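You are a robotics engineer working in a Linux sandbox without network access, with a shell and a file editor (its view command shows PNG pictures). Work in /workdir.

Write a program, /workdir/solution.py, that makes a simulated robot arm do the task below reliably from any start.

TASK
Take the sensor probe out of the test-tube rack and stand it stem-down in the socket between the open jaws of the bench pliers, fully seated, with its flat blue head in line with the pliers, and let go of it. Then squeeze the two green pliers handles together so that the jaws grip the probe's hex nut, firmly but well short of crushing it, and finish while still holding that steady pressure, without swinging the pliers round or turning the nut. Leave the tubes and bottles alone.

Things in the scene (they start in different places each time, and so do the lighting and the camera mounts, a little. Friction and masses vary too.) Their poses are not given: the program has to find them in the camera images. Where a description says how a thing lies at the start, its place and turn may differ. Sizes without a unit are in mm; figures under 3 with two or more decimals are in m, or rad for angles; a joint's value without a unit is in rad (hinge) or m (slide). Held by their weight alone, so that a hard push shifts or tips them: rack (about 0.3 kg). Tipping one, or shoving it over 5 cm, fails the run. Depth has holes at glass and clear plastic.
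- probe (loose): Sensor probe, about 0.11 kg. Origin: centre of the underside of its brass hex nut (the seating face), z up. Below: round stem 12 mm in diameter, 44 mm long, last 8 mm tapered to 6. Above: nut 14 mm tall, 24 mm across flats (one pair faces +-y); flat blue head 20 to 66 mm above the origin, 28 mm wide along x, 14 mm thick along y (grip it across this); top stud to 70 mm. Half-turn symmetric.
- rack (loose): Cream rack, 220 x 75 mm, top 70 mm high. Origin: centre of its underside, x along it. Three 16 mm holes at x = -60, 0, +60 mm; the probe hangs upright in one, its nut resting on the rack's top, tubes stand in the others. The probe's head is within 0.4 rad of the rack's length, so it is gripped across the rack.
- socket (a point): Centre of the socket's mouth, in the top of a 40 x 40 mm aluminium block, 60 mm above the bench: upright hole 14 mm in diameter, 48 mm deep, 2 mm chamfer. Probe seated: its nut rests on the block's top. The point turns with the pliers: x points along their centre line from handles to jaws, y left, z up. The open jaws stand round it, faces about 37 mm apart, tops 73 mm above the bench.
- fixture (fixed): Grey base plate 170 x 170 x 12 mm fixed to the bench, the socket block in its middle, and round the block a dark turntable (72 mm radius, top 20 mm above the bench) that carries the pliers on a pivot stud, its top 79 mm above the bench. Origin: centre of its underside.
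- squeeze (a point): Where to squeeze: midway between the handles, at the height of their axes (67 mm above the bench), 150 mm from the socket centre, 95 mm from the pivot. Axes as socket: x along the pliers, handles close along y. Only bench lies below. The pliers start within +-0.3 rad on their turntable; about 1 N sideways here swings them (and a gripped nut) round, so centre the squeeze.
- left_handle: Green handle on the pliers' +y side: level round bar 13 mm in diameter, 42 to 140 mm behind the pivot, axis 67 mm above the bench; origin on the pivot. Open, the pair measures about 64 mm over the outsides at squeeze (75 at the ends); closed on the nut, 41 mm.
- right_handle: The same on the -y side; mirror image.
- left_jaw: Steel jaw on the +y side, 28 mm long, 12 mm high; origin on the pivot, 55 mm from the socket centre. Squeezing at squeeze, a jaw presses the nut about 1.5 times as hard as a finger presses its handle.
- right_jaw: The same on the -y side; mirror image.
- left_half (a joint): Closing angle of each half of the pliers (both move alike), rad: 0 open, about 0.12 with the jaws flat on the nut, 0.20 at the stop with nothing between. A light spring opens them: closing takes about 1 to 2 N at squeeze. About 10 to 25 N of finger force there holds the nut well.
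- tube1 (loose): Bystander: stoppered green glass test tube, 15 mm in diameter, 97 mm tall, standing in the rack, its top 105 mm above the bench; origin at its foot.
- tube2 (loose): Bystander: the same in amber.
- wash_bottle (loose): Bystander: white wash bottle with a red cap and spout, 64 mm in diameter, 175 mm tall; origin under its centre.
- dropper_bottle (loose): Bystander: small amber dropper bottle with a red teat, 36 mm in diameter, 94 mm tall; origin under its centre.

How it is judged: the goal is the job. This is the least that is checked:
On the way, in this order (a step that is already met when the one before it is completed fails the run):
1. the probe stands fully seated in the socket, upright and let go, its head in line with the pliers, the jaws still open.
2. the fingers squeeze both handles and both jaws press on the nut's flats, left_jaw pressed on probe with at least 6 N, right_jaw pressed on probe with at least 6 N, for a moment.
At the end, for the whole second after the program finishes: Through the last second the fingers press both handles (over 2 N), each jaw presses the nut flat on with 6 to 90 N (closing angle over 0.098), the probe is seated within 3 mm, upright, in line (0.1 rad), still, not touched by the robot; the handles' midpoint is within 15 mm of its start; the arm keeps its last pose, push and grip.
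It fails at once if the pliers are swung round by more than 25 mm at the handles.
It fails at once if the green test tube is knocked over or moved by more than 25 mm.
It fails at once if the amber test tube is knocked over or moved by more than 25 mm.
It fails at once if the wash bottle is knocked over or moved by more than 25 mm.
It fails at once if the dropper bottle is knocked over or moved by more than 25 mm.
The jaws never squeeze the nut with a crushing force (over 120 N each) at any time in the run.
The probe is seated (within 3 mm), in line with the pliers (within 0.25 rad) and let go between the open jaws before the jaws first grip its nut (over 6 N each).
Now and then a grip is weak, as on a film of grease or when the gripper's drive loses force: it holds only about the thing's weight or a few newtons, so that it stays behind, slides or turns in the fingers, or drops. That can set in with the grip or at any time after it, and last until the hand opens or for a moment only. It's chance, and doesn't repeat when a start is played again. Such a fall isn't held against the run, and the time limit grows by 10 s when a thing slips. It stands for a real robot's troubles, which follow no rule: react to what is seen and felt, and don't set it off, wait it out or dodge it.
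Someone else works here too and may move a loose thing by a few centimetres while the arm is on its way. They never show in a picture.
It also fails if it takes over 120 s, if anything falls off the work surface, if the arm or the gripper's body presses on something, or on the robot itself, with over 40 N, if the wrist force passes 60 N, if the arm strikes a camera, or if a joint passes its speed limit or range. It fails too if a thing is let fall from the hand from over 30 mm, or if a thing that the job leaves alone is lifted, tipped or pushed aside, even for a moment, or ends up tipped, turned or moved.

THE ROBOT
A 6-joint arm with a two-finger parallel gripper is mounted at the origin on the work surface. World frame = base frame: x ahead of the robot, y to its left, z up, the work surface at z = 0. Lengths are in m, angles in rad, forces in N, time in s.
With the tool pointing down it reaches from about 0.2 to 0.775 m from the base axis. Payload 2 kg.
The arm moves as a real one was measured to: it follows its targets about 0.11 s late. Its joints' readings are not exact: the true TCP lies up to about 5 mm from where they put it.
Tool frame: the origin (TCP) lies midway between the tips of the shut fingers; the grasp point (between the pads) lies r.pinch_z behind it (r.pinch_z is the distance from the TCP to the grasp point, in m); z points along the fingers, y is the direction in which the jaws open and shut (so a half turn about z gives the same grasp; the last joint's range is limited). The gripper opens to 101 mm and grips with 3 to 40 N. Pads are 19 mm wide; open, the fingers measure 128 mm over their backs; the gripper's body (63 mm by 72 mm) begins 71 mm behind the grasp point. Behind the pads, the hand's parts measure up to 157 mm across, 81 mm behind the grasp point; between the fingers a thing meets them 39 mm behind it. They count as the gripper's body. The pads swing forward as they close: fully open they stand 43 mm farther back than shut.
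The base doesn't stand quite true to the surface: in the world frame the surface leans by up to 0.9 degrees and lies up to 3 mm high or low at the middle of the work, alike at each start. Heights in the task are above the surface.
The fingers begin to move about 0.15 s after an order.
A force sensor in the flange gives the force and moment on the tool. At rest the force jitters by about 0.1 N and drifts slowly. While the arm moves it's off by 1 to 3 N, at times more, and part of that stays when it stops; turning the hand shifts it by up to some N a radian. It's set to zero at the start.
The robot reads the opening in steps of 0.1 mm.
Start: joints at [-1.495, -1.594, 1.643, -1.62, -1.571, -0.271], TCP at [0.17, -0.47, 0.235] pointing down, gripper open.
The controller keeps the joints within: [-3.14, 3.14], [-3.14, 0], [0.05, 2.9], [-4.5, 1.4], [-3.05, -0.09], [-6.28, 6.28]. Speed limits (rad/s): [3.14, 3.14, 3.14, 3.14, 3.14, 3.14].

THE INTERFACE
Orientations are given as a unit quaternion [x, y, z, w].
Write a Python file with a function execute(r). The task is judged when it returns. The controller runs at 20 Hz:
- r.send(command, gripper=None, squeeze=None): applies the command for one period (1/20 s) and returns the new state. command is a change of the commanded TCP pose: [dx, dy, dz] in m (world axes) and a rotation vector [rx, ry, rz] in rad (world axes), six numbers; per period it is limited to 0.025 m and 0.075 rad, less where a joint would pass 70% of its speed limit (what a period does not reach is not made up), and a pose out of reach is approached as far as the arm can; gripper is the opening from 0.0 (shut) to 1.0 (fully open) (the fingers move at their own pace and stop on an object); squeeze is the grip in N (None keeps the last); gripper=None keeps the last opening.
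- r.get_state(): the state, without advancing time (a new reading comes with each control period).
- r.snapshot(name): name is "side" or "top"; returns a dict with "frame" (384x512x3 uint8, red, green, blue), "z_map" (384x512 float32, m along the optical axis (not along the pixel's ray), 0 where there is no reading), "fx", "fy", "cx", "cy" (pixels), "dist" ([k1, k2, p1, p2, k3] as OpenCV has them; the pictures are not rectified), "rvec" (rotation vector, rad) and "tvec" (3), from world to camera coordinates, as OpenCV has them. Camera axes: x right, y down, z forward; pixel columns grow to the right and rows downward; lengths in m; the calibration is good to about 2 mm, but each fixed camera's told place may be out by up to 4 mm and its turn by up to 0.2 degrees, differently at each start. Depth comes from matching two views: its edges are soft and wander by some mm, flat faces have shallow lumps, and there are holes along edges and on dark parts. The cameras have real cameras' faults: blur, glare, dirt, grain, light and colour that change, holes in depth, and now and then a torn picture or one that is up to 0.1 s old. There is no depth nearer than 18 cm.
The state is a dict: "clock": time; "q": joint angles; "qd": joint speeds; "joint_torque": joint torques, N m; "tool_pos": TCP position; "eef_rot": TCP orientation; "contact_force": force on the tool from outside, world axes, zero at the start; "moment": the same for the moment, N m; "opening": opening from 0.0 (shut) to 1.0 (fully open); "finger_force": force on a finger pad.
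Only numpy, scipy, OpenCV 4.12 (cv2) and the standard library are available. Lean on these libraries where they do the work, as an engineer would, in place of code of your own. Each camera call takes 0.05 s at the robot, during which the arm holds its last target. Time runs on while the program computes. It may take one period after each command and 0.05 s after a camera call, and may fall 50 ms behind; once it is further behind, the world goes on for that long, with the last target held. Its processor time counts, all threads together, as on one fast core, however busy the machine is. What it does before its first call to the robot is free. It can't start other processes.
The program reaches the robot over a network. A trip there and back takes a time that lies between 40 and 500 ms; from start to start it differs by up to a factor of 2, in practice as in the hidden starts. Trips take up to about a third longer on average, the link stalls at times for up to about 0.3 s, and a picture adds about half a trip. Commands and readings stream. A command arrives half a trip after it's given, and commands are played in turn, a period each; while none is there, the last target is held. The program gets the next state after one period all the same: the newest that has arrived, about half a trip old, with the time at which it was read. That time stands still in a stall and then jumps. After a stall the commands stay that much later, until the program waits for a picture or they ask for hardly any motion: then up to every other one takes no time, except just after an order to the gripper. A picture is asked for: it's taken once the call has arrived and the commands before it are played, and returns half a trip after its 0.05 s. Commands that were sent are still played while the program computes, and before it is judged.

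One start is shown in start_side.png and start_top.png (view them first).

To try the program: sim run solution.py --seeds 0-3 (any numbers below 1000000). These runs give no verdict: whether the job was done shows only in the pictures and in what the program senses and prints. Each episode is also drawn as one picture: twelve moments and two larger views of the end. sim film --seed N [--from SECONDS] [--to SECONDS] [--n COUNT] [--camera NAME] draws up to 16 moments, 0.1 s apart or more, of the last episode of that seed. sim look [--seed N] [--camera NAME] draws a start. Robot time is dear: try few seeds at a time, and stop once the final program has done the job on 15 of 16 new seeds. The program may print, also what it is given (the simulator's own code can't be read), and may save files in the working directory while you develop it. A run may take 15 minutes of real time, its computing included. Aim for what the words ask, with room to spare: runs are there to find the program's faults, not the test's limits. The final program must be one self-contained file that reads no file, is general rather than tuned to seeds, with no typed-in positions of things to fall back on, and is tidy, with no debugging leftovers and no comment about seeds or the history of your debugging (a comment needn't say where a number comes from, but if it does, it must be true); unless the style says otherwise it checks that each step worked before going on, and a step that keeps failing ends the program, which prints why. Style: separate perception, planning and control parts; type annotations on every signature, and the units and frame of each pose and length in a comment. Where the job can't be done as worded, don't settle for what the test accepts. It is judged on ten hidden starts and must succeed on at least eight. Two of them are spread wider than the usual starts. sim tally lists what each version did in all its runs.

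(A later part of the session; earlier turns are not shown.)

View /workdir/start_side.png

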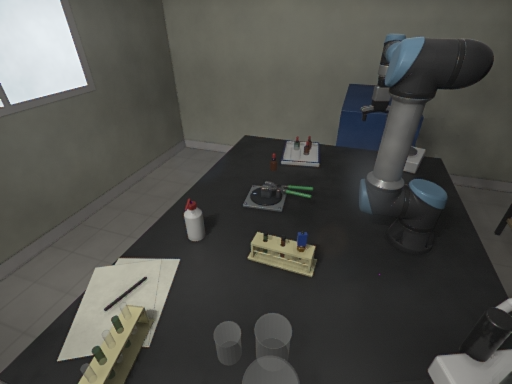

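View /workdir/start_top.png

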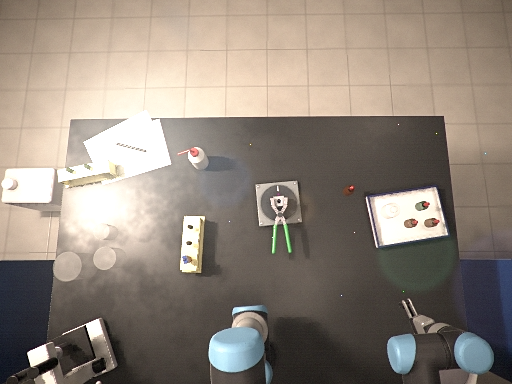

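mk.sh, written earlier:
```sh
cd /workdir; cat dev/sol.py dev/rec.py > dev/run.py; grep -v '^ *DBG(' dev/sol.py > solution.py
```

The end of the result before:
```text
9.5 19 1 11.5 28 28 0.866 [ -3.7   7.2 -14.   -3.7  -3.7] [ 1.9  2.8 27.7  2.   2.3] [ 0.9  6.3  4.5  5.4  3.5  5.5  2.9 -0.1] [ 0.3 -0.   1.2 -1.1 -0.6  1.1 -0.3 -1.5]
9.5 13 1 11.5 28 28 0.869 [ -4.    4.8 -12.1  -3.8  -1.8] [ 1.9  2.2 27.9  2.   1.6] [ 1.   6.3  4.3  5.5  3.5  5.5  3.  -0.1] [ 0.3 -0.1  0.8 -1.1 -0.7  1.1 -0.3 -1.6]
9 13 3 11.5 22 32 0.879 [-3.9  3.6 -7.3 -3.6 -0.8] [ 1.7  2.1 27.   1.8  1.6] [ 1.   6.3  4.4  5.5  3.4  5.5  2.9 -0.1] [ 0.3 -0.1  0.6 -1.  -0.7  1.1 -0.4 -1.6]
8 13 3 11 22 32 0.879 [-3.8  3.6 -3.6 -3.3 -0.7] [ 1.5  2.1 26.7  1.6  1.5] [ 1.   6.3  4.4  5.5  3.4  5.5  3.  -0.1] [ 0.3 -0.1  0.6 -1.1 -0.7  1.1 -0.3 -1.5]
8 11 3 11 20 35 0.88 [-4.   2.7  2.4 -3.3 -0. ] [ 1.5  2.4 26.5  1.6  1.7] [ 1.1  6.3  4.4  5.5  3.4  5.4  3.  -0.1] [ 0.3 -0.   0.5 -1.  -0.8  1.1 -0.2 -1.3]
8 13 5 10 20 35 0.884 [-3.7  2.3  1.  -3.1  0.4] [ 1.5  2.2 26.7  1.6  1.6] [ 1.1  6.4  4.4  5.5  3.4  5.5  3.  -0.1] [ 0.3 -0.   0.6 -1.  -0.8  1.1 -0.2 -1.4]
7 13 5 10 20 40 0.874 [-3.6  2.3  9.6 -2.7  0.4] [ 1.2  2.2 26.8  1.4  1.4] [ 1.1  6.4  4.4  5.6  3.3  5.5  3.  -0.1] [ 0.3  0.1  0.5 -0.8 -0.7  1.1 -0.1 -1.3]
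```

```bash
cd /workdir; cat > dev/ed.py <<'E'
class Ed:
    def __init__(s): s.s=open('/workdir/dev/sol.py').read()
    def r(s,a,b):
        assert s.s.count(a)==1,(s.s.count(a),a); s.s=s.s.replace(a,b)
    def between(s,a,z,b):
        i=s.s.index(a); j=s.s.index(z,i); s.s=s.s[:i]+b+s.s[j:]
    def w(s): open('/workdir/dev/sol.py','w').write(s.s)
E
PYTHONPATH=dev python3 - <<'E'
from ed import Ed
e=Ed()
e.r("((0.0095, (0.007, 0.019), (-0.030, -0.001)),","((0.008, (0.007, 0.013), (-0.040, -0.004)),")
e.r("(0.0115, (0.010, 0.028), (-0.080, -0.028))","(0.010, (0.010, 0.020), (-0.080, -0.035))")
e.r("    return seen if np.linalg.norm(seen.pos - in_hand.pos) > 0.006 or abs(found[2]) > 0.12 else in_hand",
"""    across, _, along = np.abs(seen.pos - in_hand.pos)
    return seen if across > 0.004 or along > 0.009 or abs(found[2]) > 0.12 else in_hand""")
e.between("        for _ in range(4):\n            arm.move((sighting","        arm.settle()\n        if not arm.lower(sighting",
"""        arm.move((sighting.pose * HEAD_GRASP).shifted(0.08 * UP), 0.2)
        arm.hold(0.15)
        if self.glance(lambda side: find_standing(side, sighting.by_side, 0.004)) is None:
            raise StepFailed("the probe is no longer where it was seen")
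""")
e.between("            speed = 0.014 if","        DBG('bears'","""            # The push on an obstacle is bounded by how far the command leads the latest reading.
            goal[2] = arm.pose.pos[2] - (0.004 if 0.008 < felt_above < STEM_LENGTH - 0.004 else 0.0018)
            arm.step_towards(goal, 0.008)
""")
e.r("            above = (arm.target * in_hand).pos[2] - seat_height\n","")
e.r("speed: float | Array","speed: float")
e.between("def squeeze_pose","def straight_path",'''def squeeze_pose(socket: Pose, opening: float) -> Pose:
    """Tool pose that keeps the pads on one spot of the swinging handles at this opening (m)."""
    aside = np.clip(opening, HANDLES_SHUT, HANDLES_OPEN) / 2
    behind = np.sqrt((SQUEEZE_X - PIVOT_X) ** 2 + (HANDLES_OPEN / 2) ** 2 - aside**2)
    height = HANDLE_AXIS - 0.012 - pad_setback(opening)
    return (socket * Pose(np.array([PIVOT_X - behind, 0, 0]), POINTING_DOWN)).at_height(height)


''')
e.r("""            arm.grip(0.0, HANDLE_GRIP)
""","""            arm.grip(0.0, HANDLE_GRIP)
            arm.hold(LAG)
            arm.relax(1.0)
""")
e.r("    def lower(self",'''    def relax(self, duration: float) -> None:
        """Give way for duration (s), by up to 2 mm, to the load from something rigid between the pads."""
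        start = self.target.pos
        for _ in range(round(duration / PERIOD)):
            unloaded = self.pose.pos + self.force_at(np.zeros(3)) / ARM_STIFFNESS
            self.step_towards(np.clip(unloaded, start - 0.002, start + 0.002), 0.004)

    def lower(self''')
e.r("PROBE_GRIP, HANDLE_GRIP = 25.0, 18.0  # N","ARM_STIFFNESS = 10e3  # N/m, about the most that the arm has at the TCP\nPROBE_GRIP, HANDLE_GRIP = 25.0, 20.0  # N")
e.r("abs(arm.opening - HANDLES_SHUT) < 0.0035","-0.005 < arm.opening - HANDLES_SHUT < 0.0015")
e.w()
E
sh dev/mk.sh; sim run dev/run.py --seeds 4-13 > data/o.txt; grep -Ev 'byhandles|circle|handles [0-9]|standing|drawn' data/o.txt
```

```text
seed 4: ran (109.16 s, 1.22 s of it while the program computed)
  peaks (forces smoothed over 0.04 s; joint_speed as a share of its limit): {'wrist_N': 25.92, 'joint_speed': 0.37}
  printed:
    [3.1] seated? [ -3.21 473.8   10.  ] -0.045 pliers -0.2
    [15.4] touch 18.877 0.173 0.071
    [17.2] closed 13.346 21.75 [-0.05 -0.03  0.34]
    [19.5] held [  1.18   0.63 -77.84   3.37  -0.35] origin moved [-6.92  0.   -2.33] 0.793
    [19.5] grip 13.346 21.567
    Trying again: the grip is too weak to lift the probe.
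    [28.8] seated? [ -4.2  471.78  10.  ] -0.201 pliers -0.2
    [42.4] closed 13.226 24.879 [0.14 0.01 1.43]
    [44.8] held [  2.68   2.52 -74.77   2.61   0.19] origin moved [-4.89  0.   -0.02] 0.792
    [44.8] grip 13.226 24.519
    Trying again: the grip is too weak to lift the probe.
    [54.0] seated? [ -4.05 471.46  10.  ] -0.228 pliers -0.2
    [66.6] touch 15.871 -0.155 0.064
    [68.1] closed 13.346 21.783 [0.11 0.01 0.72]
    [70.4] held [  2.57   3.07 -45.62   1.73   0.6 ] origin moved [-2.27  0.    2.02] 0.808
    [70.4] grip 13.346 21.567
    [76.0] held [-1.29  6.01 -0.53 -1.58  0.79] origin moved [0.53 0.   7.34] 0.908
    [76.0] grip 13.346 21.587
    [89.8] bears [-0.8   0.18  4.9 ] 22.47
    [89.8] short 0.029 miss [ 0.14 -1.18  0.33] offset [2.13 5.46 0.17]
    [96.5] seated? [-1.73  2.41  0.  ] -0.066 pliers -0.198
    [107.4] holds 38.596 23.31 [-21.13   6.54  19.42]
    Done: the probe is seated and the pliers grip its nut.
    saved r38064
seed 5: stopped at 120.01 s: out of time (120.01 s, 1.35 s of it while the program computed)
  peaks (forces smoothed over 0.04 s; joint_speed as a share of its limit): {'wrist_N': 3.43, 'joint_speed': 0.39}
  printed:
    [3.6] seated? [-71.22 187.75  10.  ] -0.304 pliers -0.4
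    [17.1] closed 13.226 25.277 [ 0.14 -0.26  2.15]
    [19.6] held [  -0.35    5.02 -287.86   -0.95   -1.6 ] origin moved [-10.7    0.     2.48] 0.829
    [19.6] grip 13.226 24.796
    Trying again: the grip is too weak to lift the probe.
    [29.1] seated? [-71.02 187.84  10.  ] -0.358 pliers -0.4
    [41.5] touch 16.112 -0.138 0.074
    [43.1] closed 13.346 21.931 [-0.1  -0.21  1.47]
    [45.6] held [   0.07    6.41 -221.21   -1.     -2.01] origin moved [-7.24  0.    4.29] 0.847
    [45.6] grip 13.346 21.593
    Trying again: the grip is too weak to lift the probe.
    [55.1] seated? [-69.93 188.74  10.  ] -0.388 pliers -0.4
    [67.4] touch 15.03 -0.144 0.055
    [68.9] closed 13.346 21.4 [-0.52 -0.1   2.19]
    [71.4] held [  -0.95    6.3  -253.28   -1.41   -1.96] origin moved [-8.41  0.    4.82] 0.869
    [71.4] grip 13.346 21.589
    Trying again: the grip is too weak to lift the probe.
    [81.1] seated? [-69.92 188.11  10.  ] -0.381 pliers -0.4
    [94.6] closed 13.226 25.982 [0.11 0.07 2.  ]
    [97.1] held [  -1.52    5.58 -311.41   -0.91   -1.75] origin moved [-12.63   0.     2.76] 0.865
    [97.1] grip 13.226 25.528
    Trying again: the grip is too weak to lift the probe.
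    [106.7] seated? [-69.67 187.54  10.  ] -0.355 pliers -0.4
    [119.2] touch 15.511 -0.332 0.118
    saved r37538
seed 6: ran (64.04 s, 0.67 s of it while the program computed)
  peaks (forces smoothed over 0.04 s; joint_speed as a share of its limit): {'wrist_N': 18.18, 'joint_speed': 0.42}
  printed:
    [3.5] seated? [-95.64 393.63  10.  ] -0.399 pliers 0.215
    [16.1] touch 18.517 -0.178 0.046
    [17.8] closed 13.346 22.347 [0.35 0.15 0.32]
    [20.4] held [-1.77 -7.19 10.76 -0.45  6.56] origin moved [-0.22  0.    2.6 ] 0.879
    [20.4] grip 13.346 22.088
    [25.8] held [-4.4   3.76  4.89 -1.61 -1.69] origin moved [-2.58  0.    1.96] 0.893
    [25.8] grip 13.346 22.08
    [42.5] bears [-1.57  0.28  5.68] 23.224
    [42.8] short -1.333 miss [-1.67 -0.75 -1.03] offset [2.85 4.71 0.17]
    [50.5] seated? [-1.59  0.22  0.  ] -0.04 pliers 0.217
    [62.2] holds 38.596 22.899 [-8.93 -0.02  7.87]
    Done: the probe is seated and the pliers grip its nut.
    saved r58175
seed 7: ran (63.5 s, 0.65 s of it while the program computed)
  peaks (forces smoothed over 0.04 s; joint_speed as a share of its limit): {'wrist_N': 15.96, 'joint_speed': 0.46}
  printed:
    [3.8] seated? [-274.51  185.85   10.  ] -0.178 pliers -0.288
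    [15.7] touch 17.435 -0.12 0.083
    [17.3] closed 13.346 21.651 [-0.53 -0.2   1.72]
    [20.1] held [ -3.47  -0.76 -37.26  -2.74   2.12] origin moved [-1.78  0.    4.  ] 0.881
    [20.1] grip 13.346 21.575
    [25.1] held [-2.82  2.32 34.54 -2.13 -0.64] origin moved [1.43 0.   2.42] 0.896
    [25.1] grip 13.346 21.58
    [41.5] bears [-1.19  0.1   5.59] 22.609
    [41.6] short -1.437 miss [-0.48 -0.77 -1.14] offset [2.81 3.69 0.13]
    [50.0] seated? [-2.47  2.07  0.  ] -0.048 pliers -0.286
    [61.5] holds 38.596 22.894 [-9.21  1.27  8.14]
    Done: the probe is seated and the pliers grip its nut.
    saved r41314
seed 8: ran (91.16 s, 1.07 s of it while the program computed)
  peaks (forces smoothed over 0.04 s; joint_speed as a share of its limit): {'wrist_N': 17.44, 'joint_speed': 0.46}
  printed:
    [4.0] seated? [-204.84  273.83   10.  ] -1.154 pliers 0.386
    [15.9] touch 17.555 -0.165 0.089
    [17.6] closed 13.948 4.095 [ 0.14 -0.04 -0.09]
    Trying again: no firm grip on the probe's head (4.1 N at an opening of 13.9 mm).
    [26.1] seated? [-204.68  273.72   10.  ] -1.147 pliers 0.384
    [38.0] touch 17.675 -0.209 0.04
    [39.8] closed 13.346 21.753 [-0.1  -0.28  1.49]
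    [42.4] held [-2.98  4.29 54.5  -2.36 -0.56] origin moved [3.19 0.   6.48] 0.862
    [42.4] grip 13.346 21.565
    [47.6] held [-4.9   5.23 40.24 -1.57 -0.77] origin moved [-1.59  0.    4.27] 0.882
    [47.6] grip 12.986 29.198
    [52.2] bears [-0.72  0.43  4.97] 29.85
    [52.3] short 45.491 miss [-0.37  0.29 45.79] offset [-0.05 -0.59  0.14]
    [54.5] held [-4.79  5.03 60.81 -1.96 -1.32] origin moved [-0.19  0.    3.37] 0.887
    [54.5] grip 12.986 29.233
    [69.2] bears [-1.58  0.96  6.84] 30.457
    [69.4] short 1.985 miss [-0.4   6.28  2.29] offset [-0.05 -0.59  0.14]
    [77.5] seated? [-0.8   1.58  0.  ] -0.011 pliers 0.384
    [89.3] holds 38.717 21.776 [-8.17 -0.54  8.38]
    Done: the probe is seated and the pliers grip its nut.
    saved r69903
seed 9: stopped at 120.01 s: out of time (120.01 s, 1.61 s of it while the program computed)
  peaks (forces smoothed over 0.04 s; joint_speed as a share of its limit): {'wrist_N': 3.03, 'joint_speed': 0.37}
  printed:
    [3.3] seated? [ 32.05 239.23  10.  ] -1.443 pliers 0.308
    [14.8] touch 23.807 0.12 0.089
    [17.2] closed 13.346 21.738 [-0.17 -0.06  1.17]
    [19.5] held [   2.24    1.41 -608.94   -0.06    0.03] origin moved [-22.36   0.    -6.32] 0.865
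    [19.5] grip 13.346 21.546
    Trying again: the grip is too weak to lift the probe.
    [28.9] seated? [ 32.   239.37  10.  ] -1.461 pliers 0.328
    [40.4] touch 22.485 0.148 0.106
    [42.5] closed 13.346 21.409 [-0.21 -0.    1.2 ]
    [45.0] held [   2.4     1.81 -616.12   -1.27    0.15] origin moved [-22.44   0.    -6.1 ] 0.853
    [45.0] grip 13.346 21.547
    Trying again: the grip is too weak to lift the probe.
    [54.2] seated? [ 31.89 239.44  10.  ] -1.418 pliers 0.326
    [66.0] touch 21.042 0.125 0.092
    [68.0] closed 13.346 21.462 [-0.23 -0.02  1.03]
    [70.5] held [   2.08    0.51 -605.88   -1.8    -0.03] origin moved [-22.41   0.    -7.14] 0.85
    [70.5] grip 13.346 21.546
    Trying again: the grip is too weak to lift the probe.
    [79.6] seated? [ 32.85 239.98  10.  ] -1.432 pliers 0.322
    [91.2] touch 22.004 0.231 0.093
    [93.4] closed 13.346 22.167 [-0.12 -0.04  0.69]
    [95.9] held [   2.59    1.72 -615.74   -1.56   -0.35] origin moved [-22.24   0.    -6.18] 0.838
    [95.9] grip 13.346 21.814
    Trying again: the grip is too weak to lift the probe.
    [105.0] seated? [ 33.92 240.35  10.  ] -1.502 pliers 0.326
    [116.5] touch 23.326 0.204 0.059
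    [118.8] closed 13.346 21.606 [-0.31 -0.06  1.33]
    saved r26979
seed 10: ran (62.55 s, 0.69 s of it while the program computed)
  peaks (forces smoothed over 0.04 s; joint_speed as a share of its limit): {'wrist_N': 16.93, 'joint_speed': 0.41}
  printed:
    [3.7] seated? [-22.25 532.93  10.  ] -0.097 pliers -0.215
    [16.3] touch 17.915 0.267 0.087
    [18.0] closed 13.346 21.657 [-0.09  0.23  0.84]
    [20.7] held [-2.57 -0.41 36.54 -1.27  0.27] origin moved [0.69 0.   0.92] 0.902
    [20.7] grip 13.346 21.567
    [26.7] held [-4.3   4.87 18.91 -2.3  -0.01] origin moved [-0.94  0.    5.55] 0.923
    [26.7] grip 13.346 21.574
    [42.2] bears [-1.07  0.84  5.85] 22.526
    [42.4] short 0.978 miss [0.29 0.31 1.28] offset [-1.07  3.27  0.13]
    [49.6] seated? [-1.8  1.6  0. ] 0.092 pliers -0.215
    [60.6] holds 38.476 23.136 [-11.37   4.93  12.09]
    Done: the probe is seated and the pliers grip its nut.
    saved r67444
seed 11: ran (67.37 s, 0.81 s of it while the program computed)
  peaks (forces smoothed over 0.04 s; joint_speed as a share of its limit): {'wrist_N': 13.49, 'joint_speed': 0.49}
  printed:
    Trying again: the probe is seen neither in the rack nor in the socket.
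    [7.6] seated? [-263.11  489.63   10.  ] 0.96 pliers -0.499
    [19.2] touch 23.807 -0.144 0.084
    [21.6] closed 13.346 22.152 [ 0.23 -0.06  0.3 ]
    [24.1] held [ 3.86 -1.47 15.91  2.69  2.79] origin moved [1.73 0.   2.96] 0.866
    [24.1] grip 13.346 21.752
    [30.4] held [-3.08  3.11 96.72 -0.41 -0.85] origin moved [1.66 0.   2.17] 0.906
    [30.4] grip 13.346 21.735
    [46.3] bears [-1.43  0.59  7.52] 23.021
    [46.4] short -0.489 miss [ 0.16 -2.37 -0.19] offset [2.47 5.9  0.15]
    [54.1] seated? [-4.    3.14  0.  ] 0.054 pliers -0.503
    [65.3] holds 38.596 22.093 [-7.31  2.89  6.5 ]
    Done: the probe is seated and the pliers grip its nut.
    saved r22935
seed 12: ran (110.37 s, 1.07 s of it while the program computed)
  peaks (forces smoothed over 0.04 s; joint_speed as a share of its limit): {'wrist_N': 22.92, 'joint_speed': 0.37}
  printed:
    [3.4] seated? [-69.17 342.03  10.  ] -0.259 pliers -0.291
    [15.2] touch 19.479 0.359 0.178
    [17.1] closed 13.346 21.465 [-0.09 -0.11  2.65]
    [19.6] held [  1.17   7.52 -44.55   1.83  -1.28] origin moved [-4.23  0.    3.74] 0.862
    [19.6] grip 13.346 21.567
    Trying again: the grip is too weak to lift the probe.
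    [28.7] seated? [-69.32 341.77  10.  ] -0.267 pliers -0.291
    [40.8] touch 17.915 0.252 0.111
    [42.5] closed 13.587 15.167 [ 0.29 -0.45  1.08]
    [44.9] held [  4.4   26.48 -80.44   1.52   1.25] origin moved [-1.72  0.   26.26] 0.772
    [44.9] grip 13.106 13.166
    Trying again: the grip is too weak to lift the probe.
    [54.0] seated? [-67.54 341.9   10.  ] -0.279 pliers -0.291
    [65.8] touch 19.719 0.123 0.081
    [67.7] closed 13.346 22.064 [-0.18 -0.11  1.27]
    [70.1] held [ -0.45   5.88 -47.45   0.3   -1.34] origin moved [-3.21  0.    3.68] 0.856
    [70.1] grip 13.346 21.684
    [75.2] held [-0.76  4.84 37.47  0.49 -2.12] origin moved [0.17 0.   2.27] 0.907
    [75.2] grip 13.346 21.677
    [89.9] bears [-0.89  0.43  5.39] 22.466
    [90.0] short -0.321 miss [ 0.05  0.27 -0.02] offset [ 1.56 -1.04  0.16]
    [97.4] seated? [-0.82  0.39  0.  ] 0.021 pliers -0.291
    [108.6] holds 38.596 23.429 [-18.29   7.02  17.99]
    Done: the probe is seated and the pliers grip its nut.
    saved r50160
seed 13: ran (58.73 s, 0.64 s of it while the program computed)
  peaks (forces smoothed over 0.04 s; joint_speed as a share of its limit): {'wrist_N': 28.92, 'joint_speed': 0.42}
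  printed:
    [3.2] seated? [ 31.12 221.47  10.  ] 0.621 pliers -0.403
    [16.8] closed 13.346 24.373 [0.21 0.17 1.6 ]
    [19.1] held [-2.29  2.79 21.68 -1.1  -0.57] origin moved [-0.27  0.    2.16] 0.834
    [19.1] grip 13.346 23.955
    [23.5] held [-1.72  3.73 13.38 -1.81  0.05] origin moved [1.31 0.   4.85] 0.932
    [23.5] grip 13.346 23.942
    [37.9] bears [-1.33  0.11  6.34] 25.291
    [38.0] short -0.029 miss [-1.57 -1.59  0.27] offset [-0.51  0.9   0.18]
    [45.4] seated? [1.01 0.78 0.  ] -0.098 pliers -0.403
    [56.9] holds 38.476 24.743 [-21.72   6.29  23.88]
    Done: the probe is seated and the pliers grip its nut.
    saved r31437
10 run
```

```bash
cd /workdir; python3 dev/plot.py r31437 50 57; sed -i "s/if n!='side' or/if n!='side' or st['clock']>float(__import__('os').environ.get('T',999)) or/" dev/crops.py; T=46 python3 dev/crops.py r38064 r37538 r26979 r50160 r69903 r22935; grep -A12 'seed 11: ran' data/o.txt; grep -A30 'seed 9: st' data/o.txt | grep standing
```

View /workdir/data/plot.png

View /workdir/data/m.png

```text
seed 11: ran (67.37 s, 0.81 s of it while the program computed)
  peaks (forces smoothed over 0.04 s; joint_speed as a share of its limit): {'wrist_N': 13.49, 'joint_speed': 0.49}
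  printed:
    [3.4] byhandles 682.389 -178.694 -0.481 [np.float64(-17.010982513427734), np.float64(-25.33932876586914)]
    [3.4] circle [ 681.52 -173.87   72.92] 0.875
    [3.4] handles 24.44
    [3.4] standing top [ 702.06 -176.78   60.  ] -0.159 -4.493
    [3.5] standing side [ 674.18 -132.83   60.  ] -1.182 0.005
    [3.5] standing top [419.44 314.35  70.  ] 0.491 -1.741
    [3.5] standing side [427.48 318.94  70.  ] 0.483 0.933
    Trying again: the probe is seen neither in the rack nor in the socket.
    [7.4] standing top [ 702.91 -175.94   60.  ] 0.201 -0.591
    [7.5] standing side [ 675.18 -141.16   60.  ] -1.198 -0.206
    [3.2] standing top [593.03 -26.57  60.  ] -0.111 -0.647
    [3.2] standing side [555.32  20.31  60.  ] 0.278 -1.273
    [3.2] standing top [597.14 214.41  70.  ] -1.115 0.801
    [3.3] standing side [592.45 226.04  70.  ] -1.156 0.854
    [7.8] standing side [592.17 226.52  70.  ] -1.156 0.851
    [28.8] standing top [592.14 -35.68  60.  ] -0.149 -0.316
    [28.8] standing side [552.54  26.65  60.  ] 0.288 -1.201
    [28.8] standing top [597.09 214.55  70.  ] -1.108 0.831
    [28.9] standing side [591.66 225.78  70.  ] -1.158 0.881
    [33.2] standing side [591.9  225.31  70.  ] -1.157 0.843
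    [54.0] standing top [595.61 -49.94  60.  ] -0.093 0.463
```

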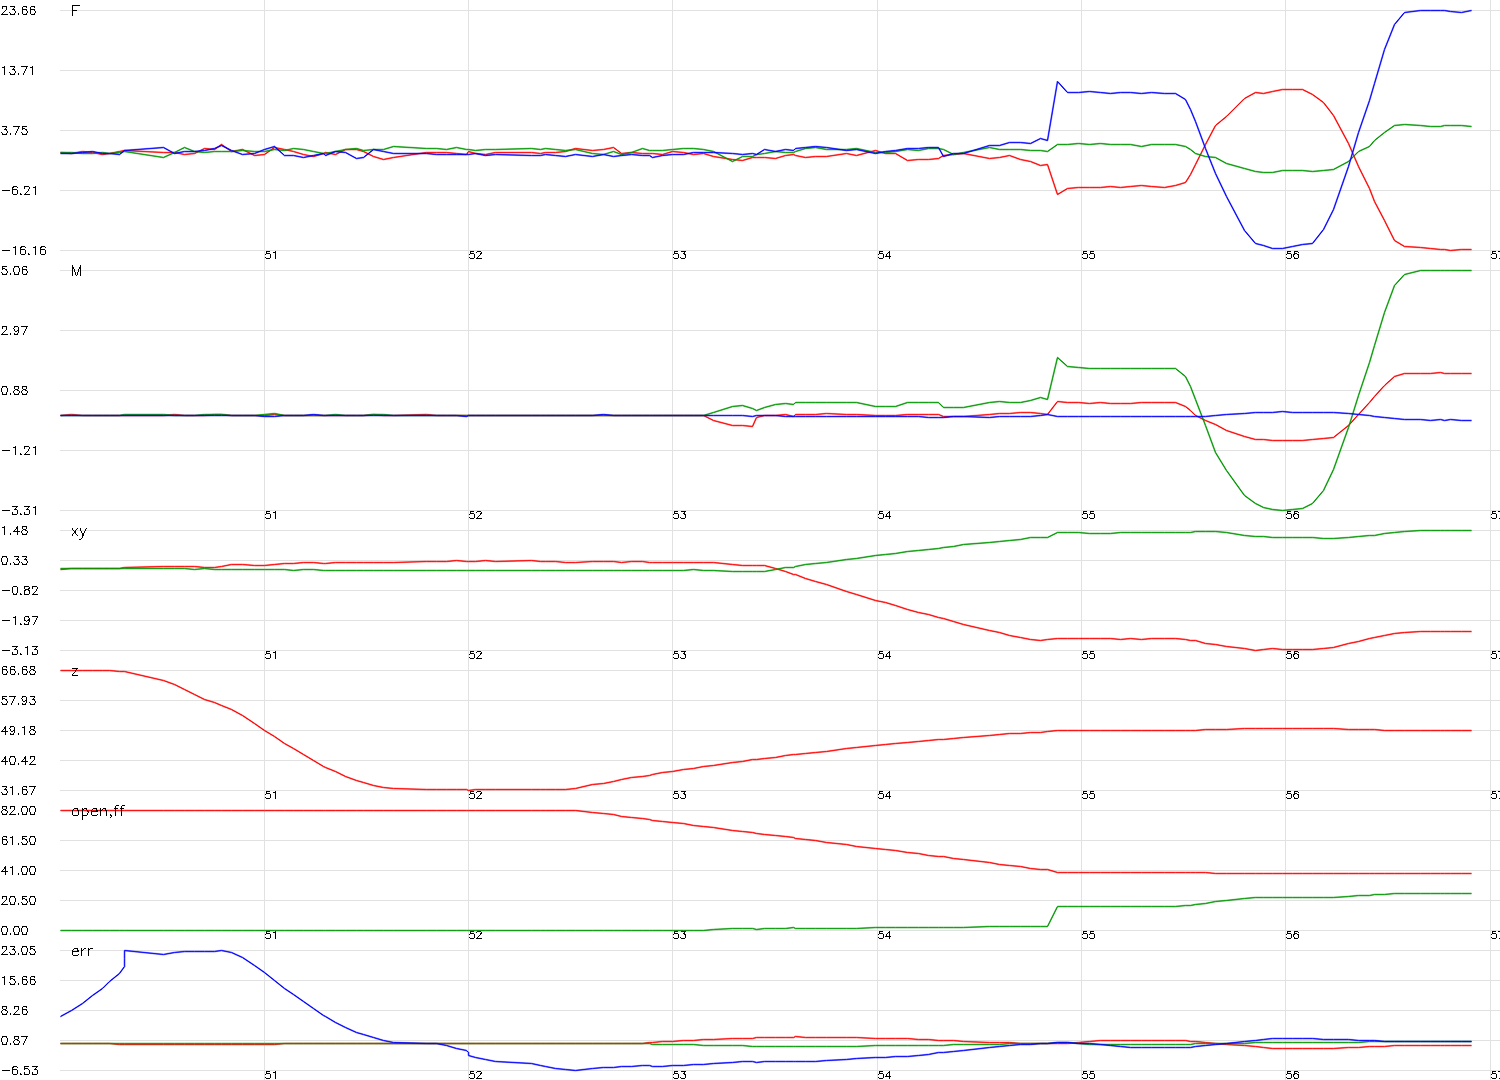

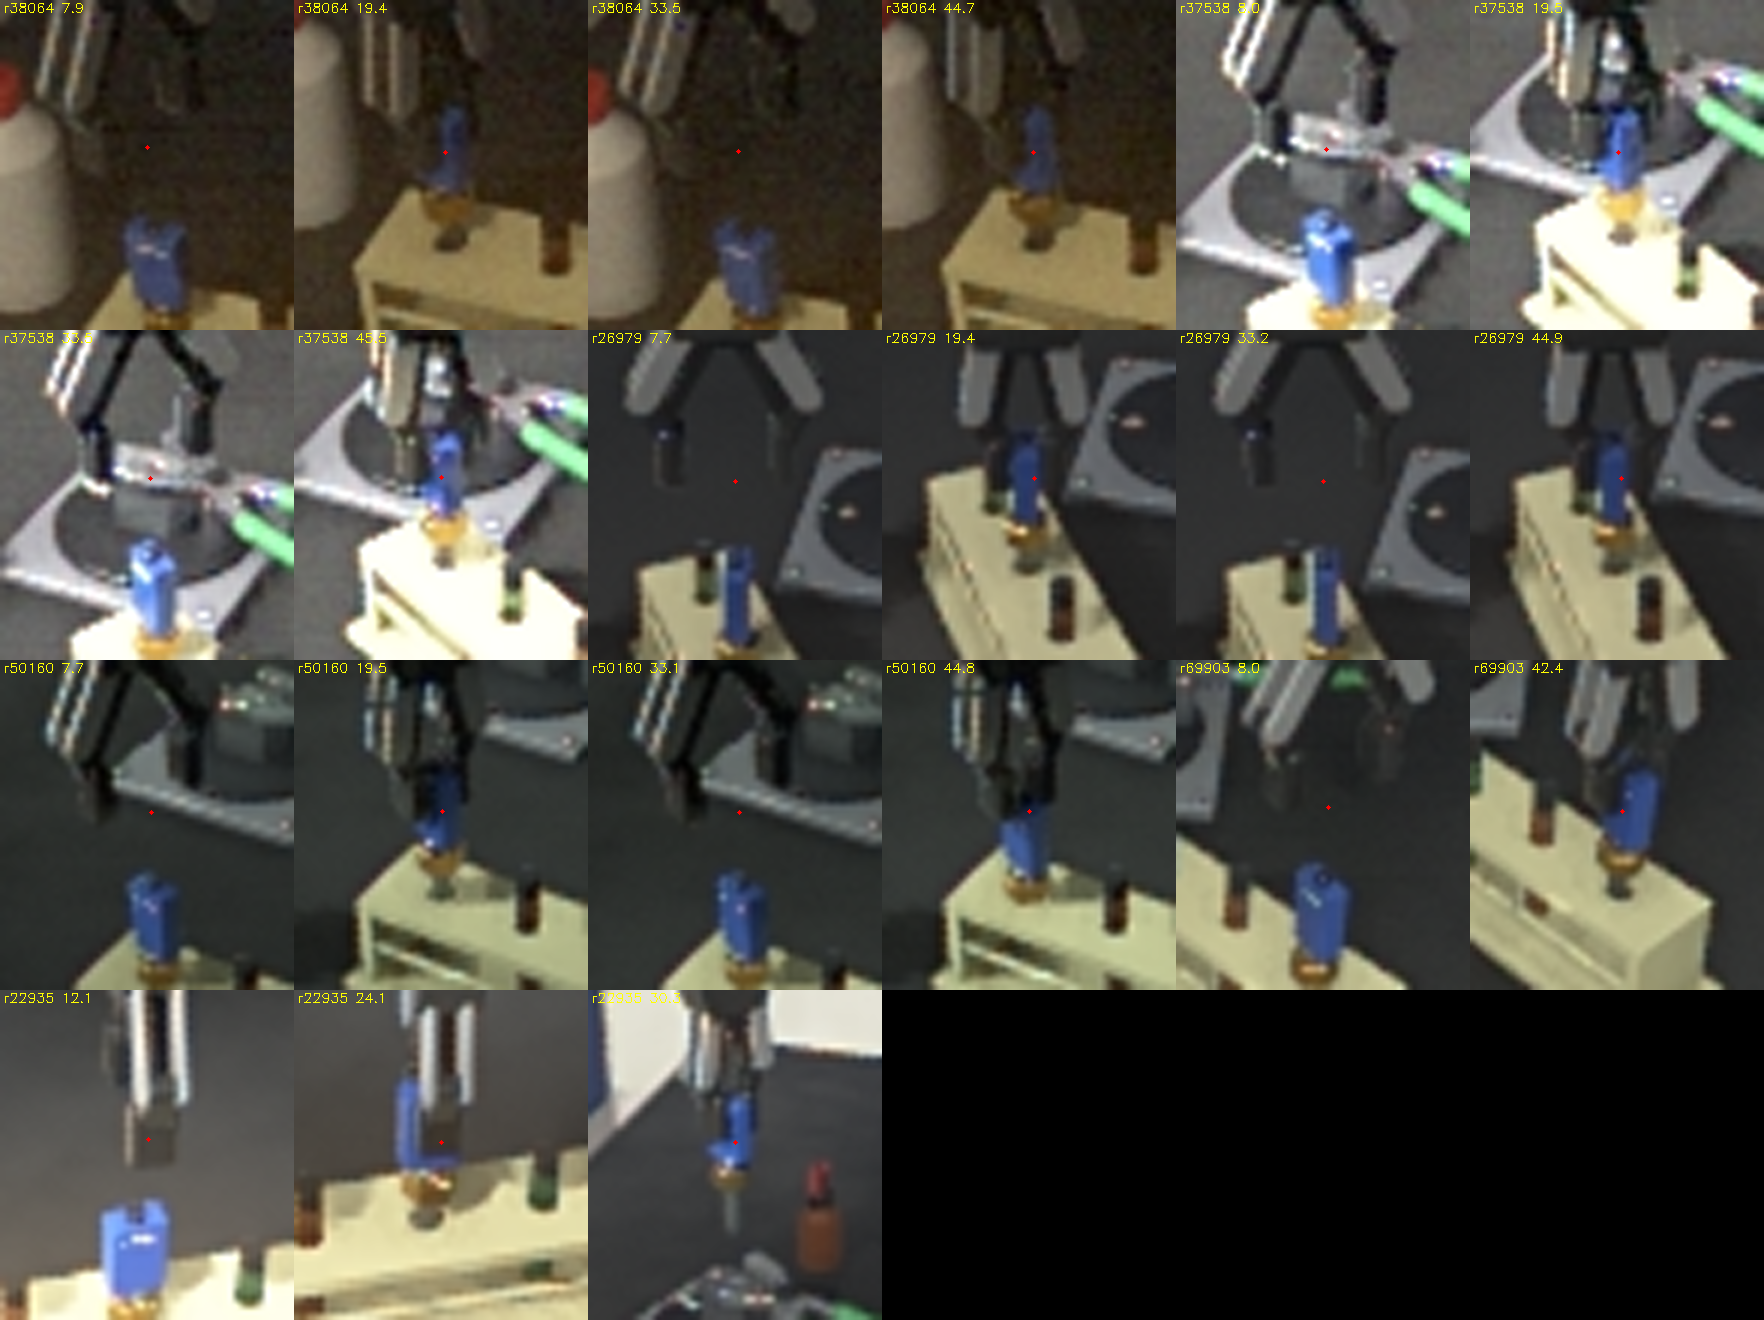

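```bash
cd /workdir; python3 dev/plot.py r69903 41 56; grep 'standing top.* 70\. ' data/o.txt | awk '{printf "%s ",$NF}'; python3 - <<'E'
import sys; sys.path.insert(0,'dev')
import pickle
from sol import *
W=upright(0,0,0,0);o=[]
shots,log=pickle.load(open('data/r22935.pkl','rb'))
for sl in (slice(0,3),slice(4,7)):
    v=View([s[1] for s in shots[sl]],W); u,w=v.project(np.array([.42,.314,.12])).astype(int); S=np.s_[w-30:w+30,u-30:u+30]
    print((v.rgb/v.raw)[200,200])
    o.append(np.hstack([cv2.resize(np.clip(x[S],0,255).astype('uint8'),None,fx=7,fy=7,interpolation=0) for x in(v.raw[...,::-1],np.dstack([v.blue*4]*3))]))
cv2.imwrite('data/m.png',np.hstack(o))
E
```

View /workdir/data/plot.png

View /workdir/data/m.png

```text
0.875 0.856 0.857 0.824 0.836 0.83 0.866 0.872 0.861 0.887 0.856 0.852 0.801 0.831 0.844 0.83 0.795 0.882 -1.741 0.8 0.908 0.901 0.911 0.913 [1.0063847 0.9765946 1.0179383]
[1.0073162 0.9757112 1.017947 ]
```

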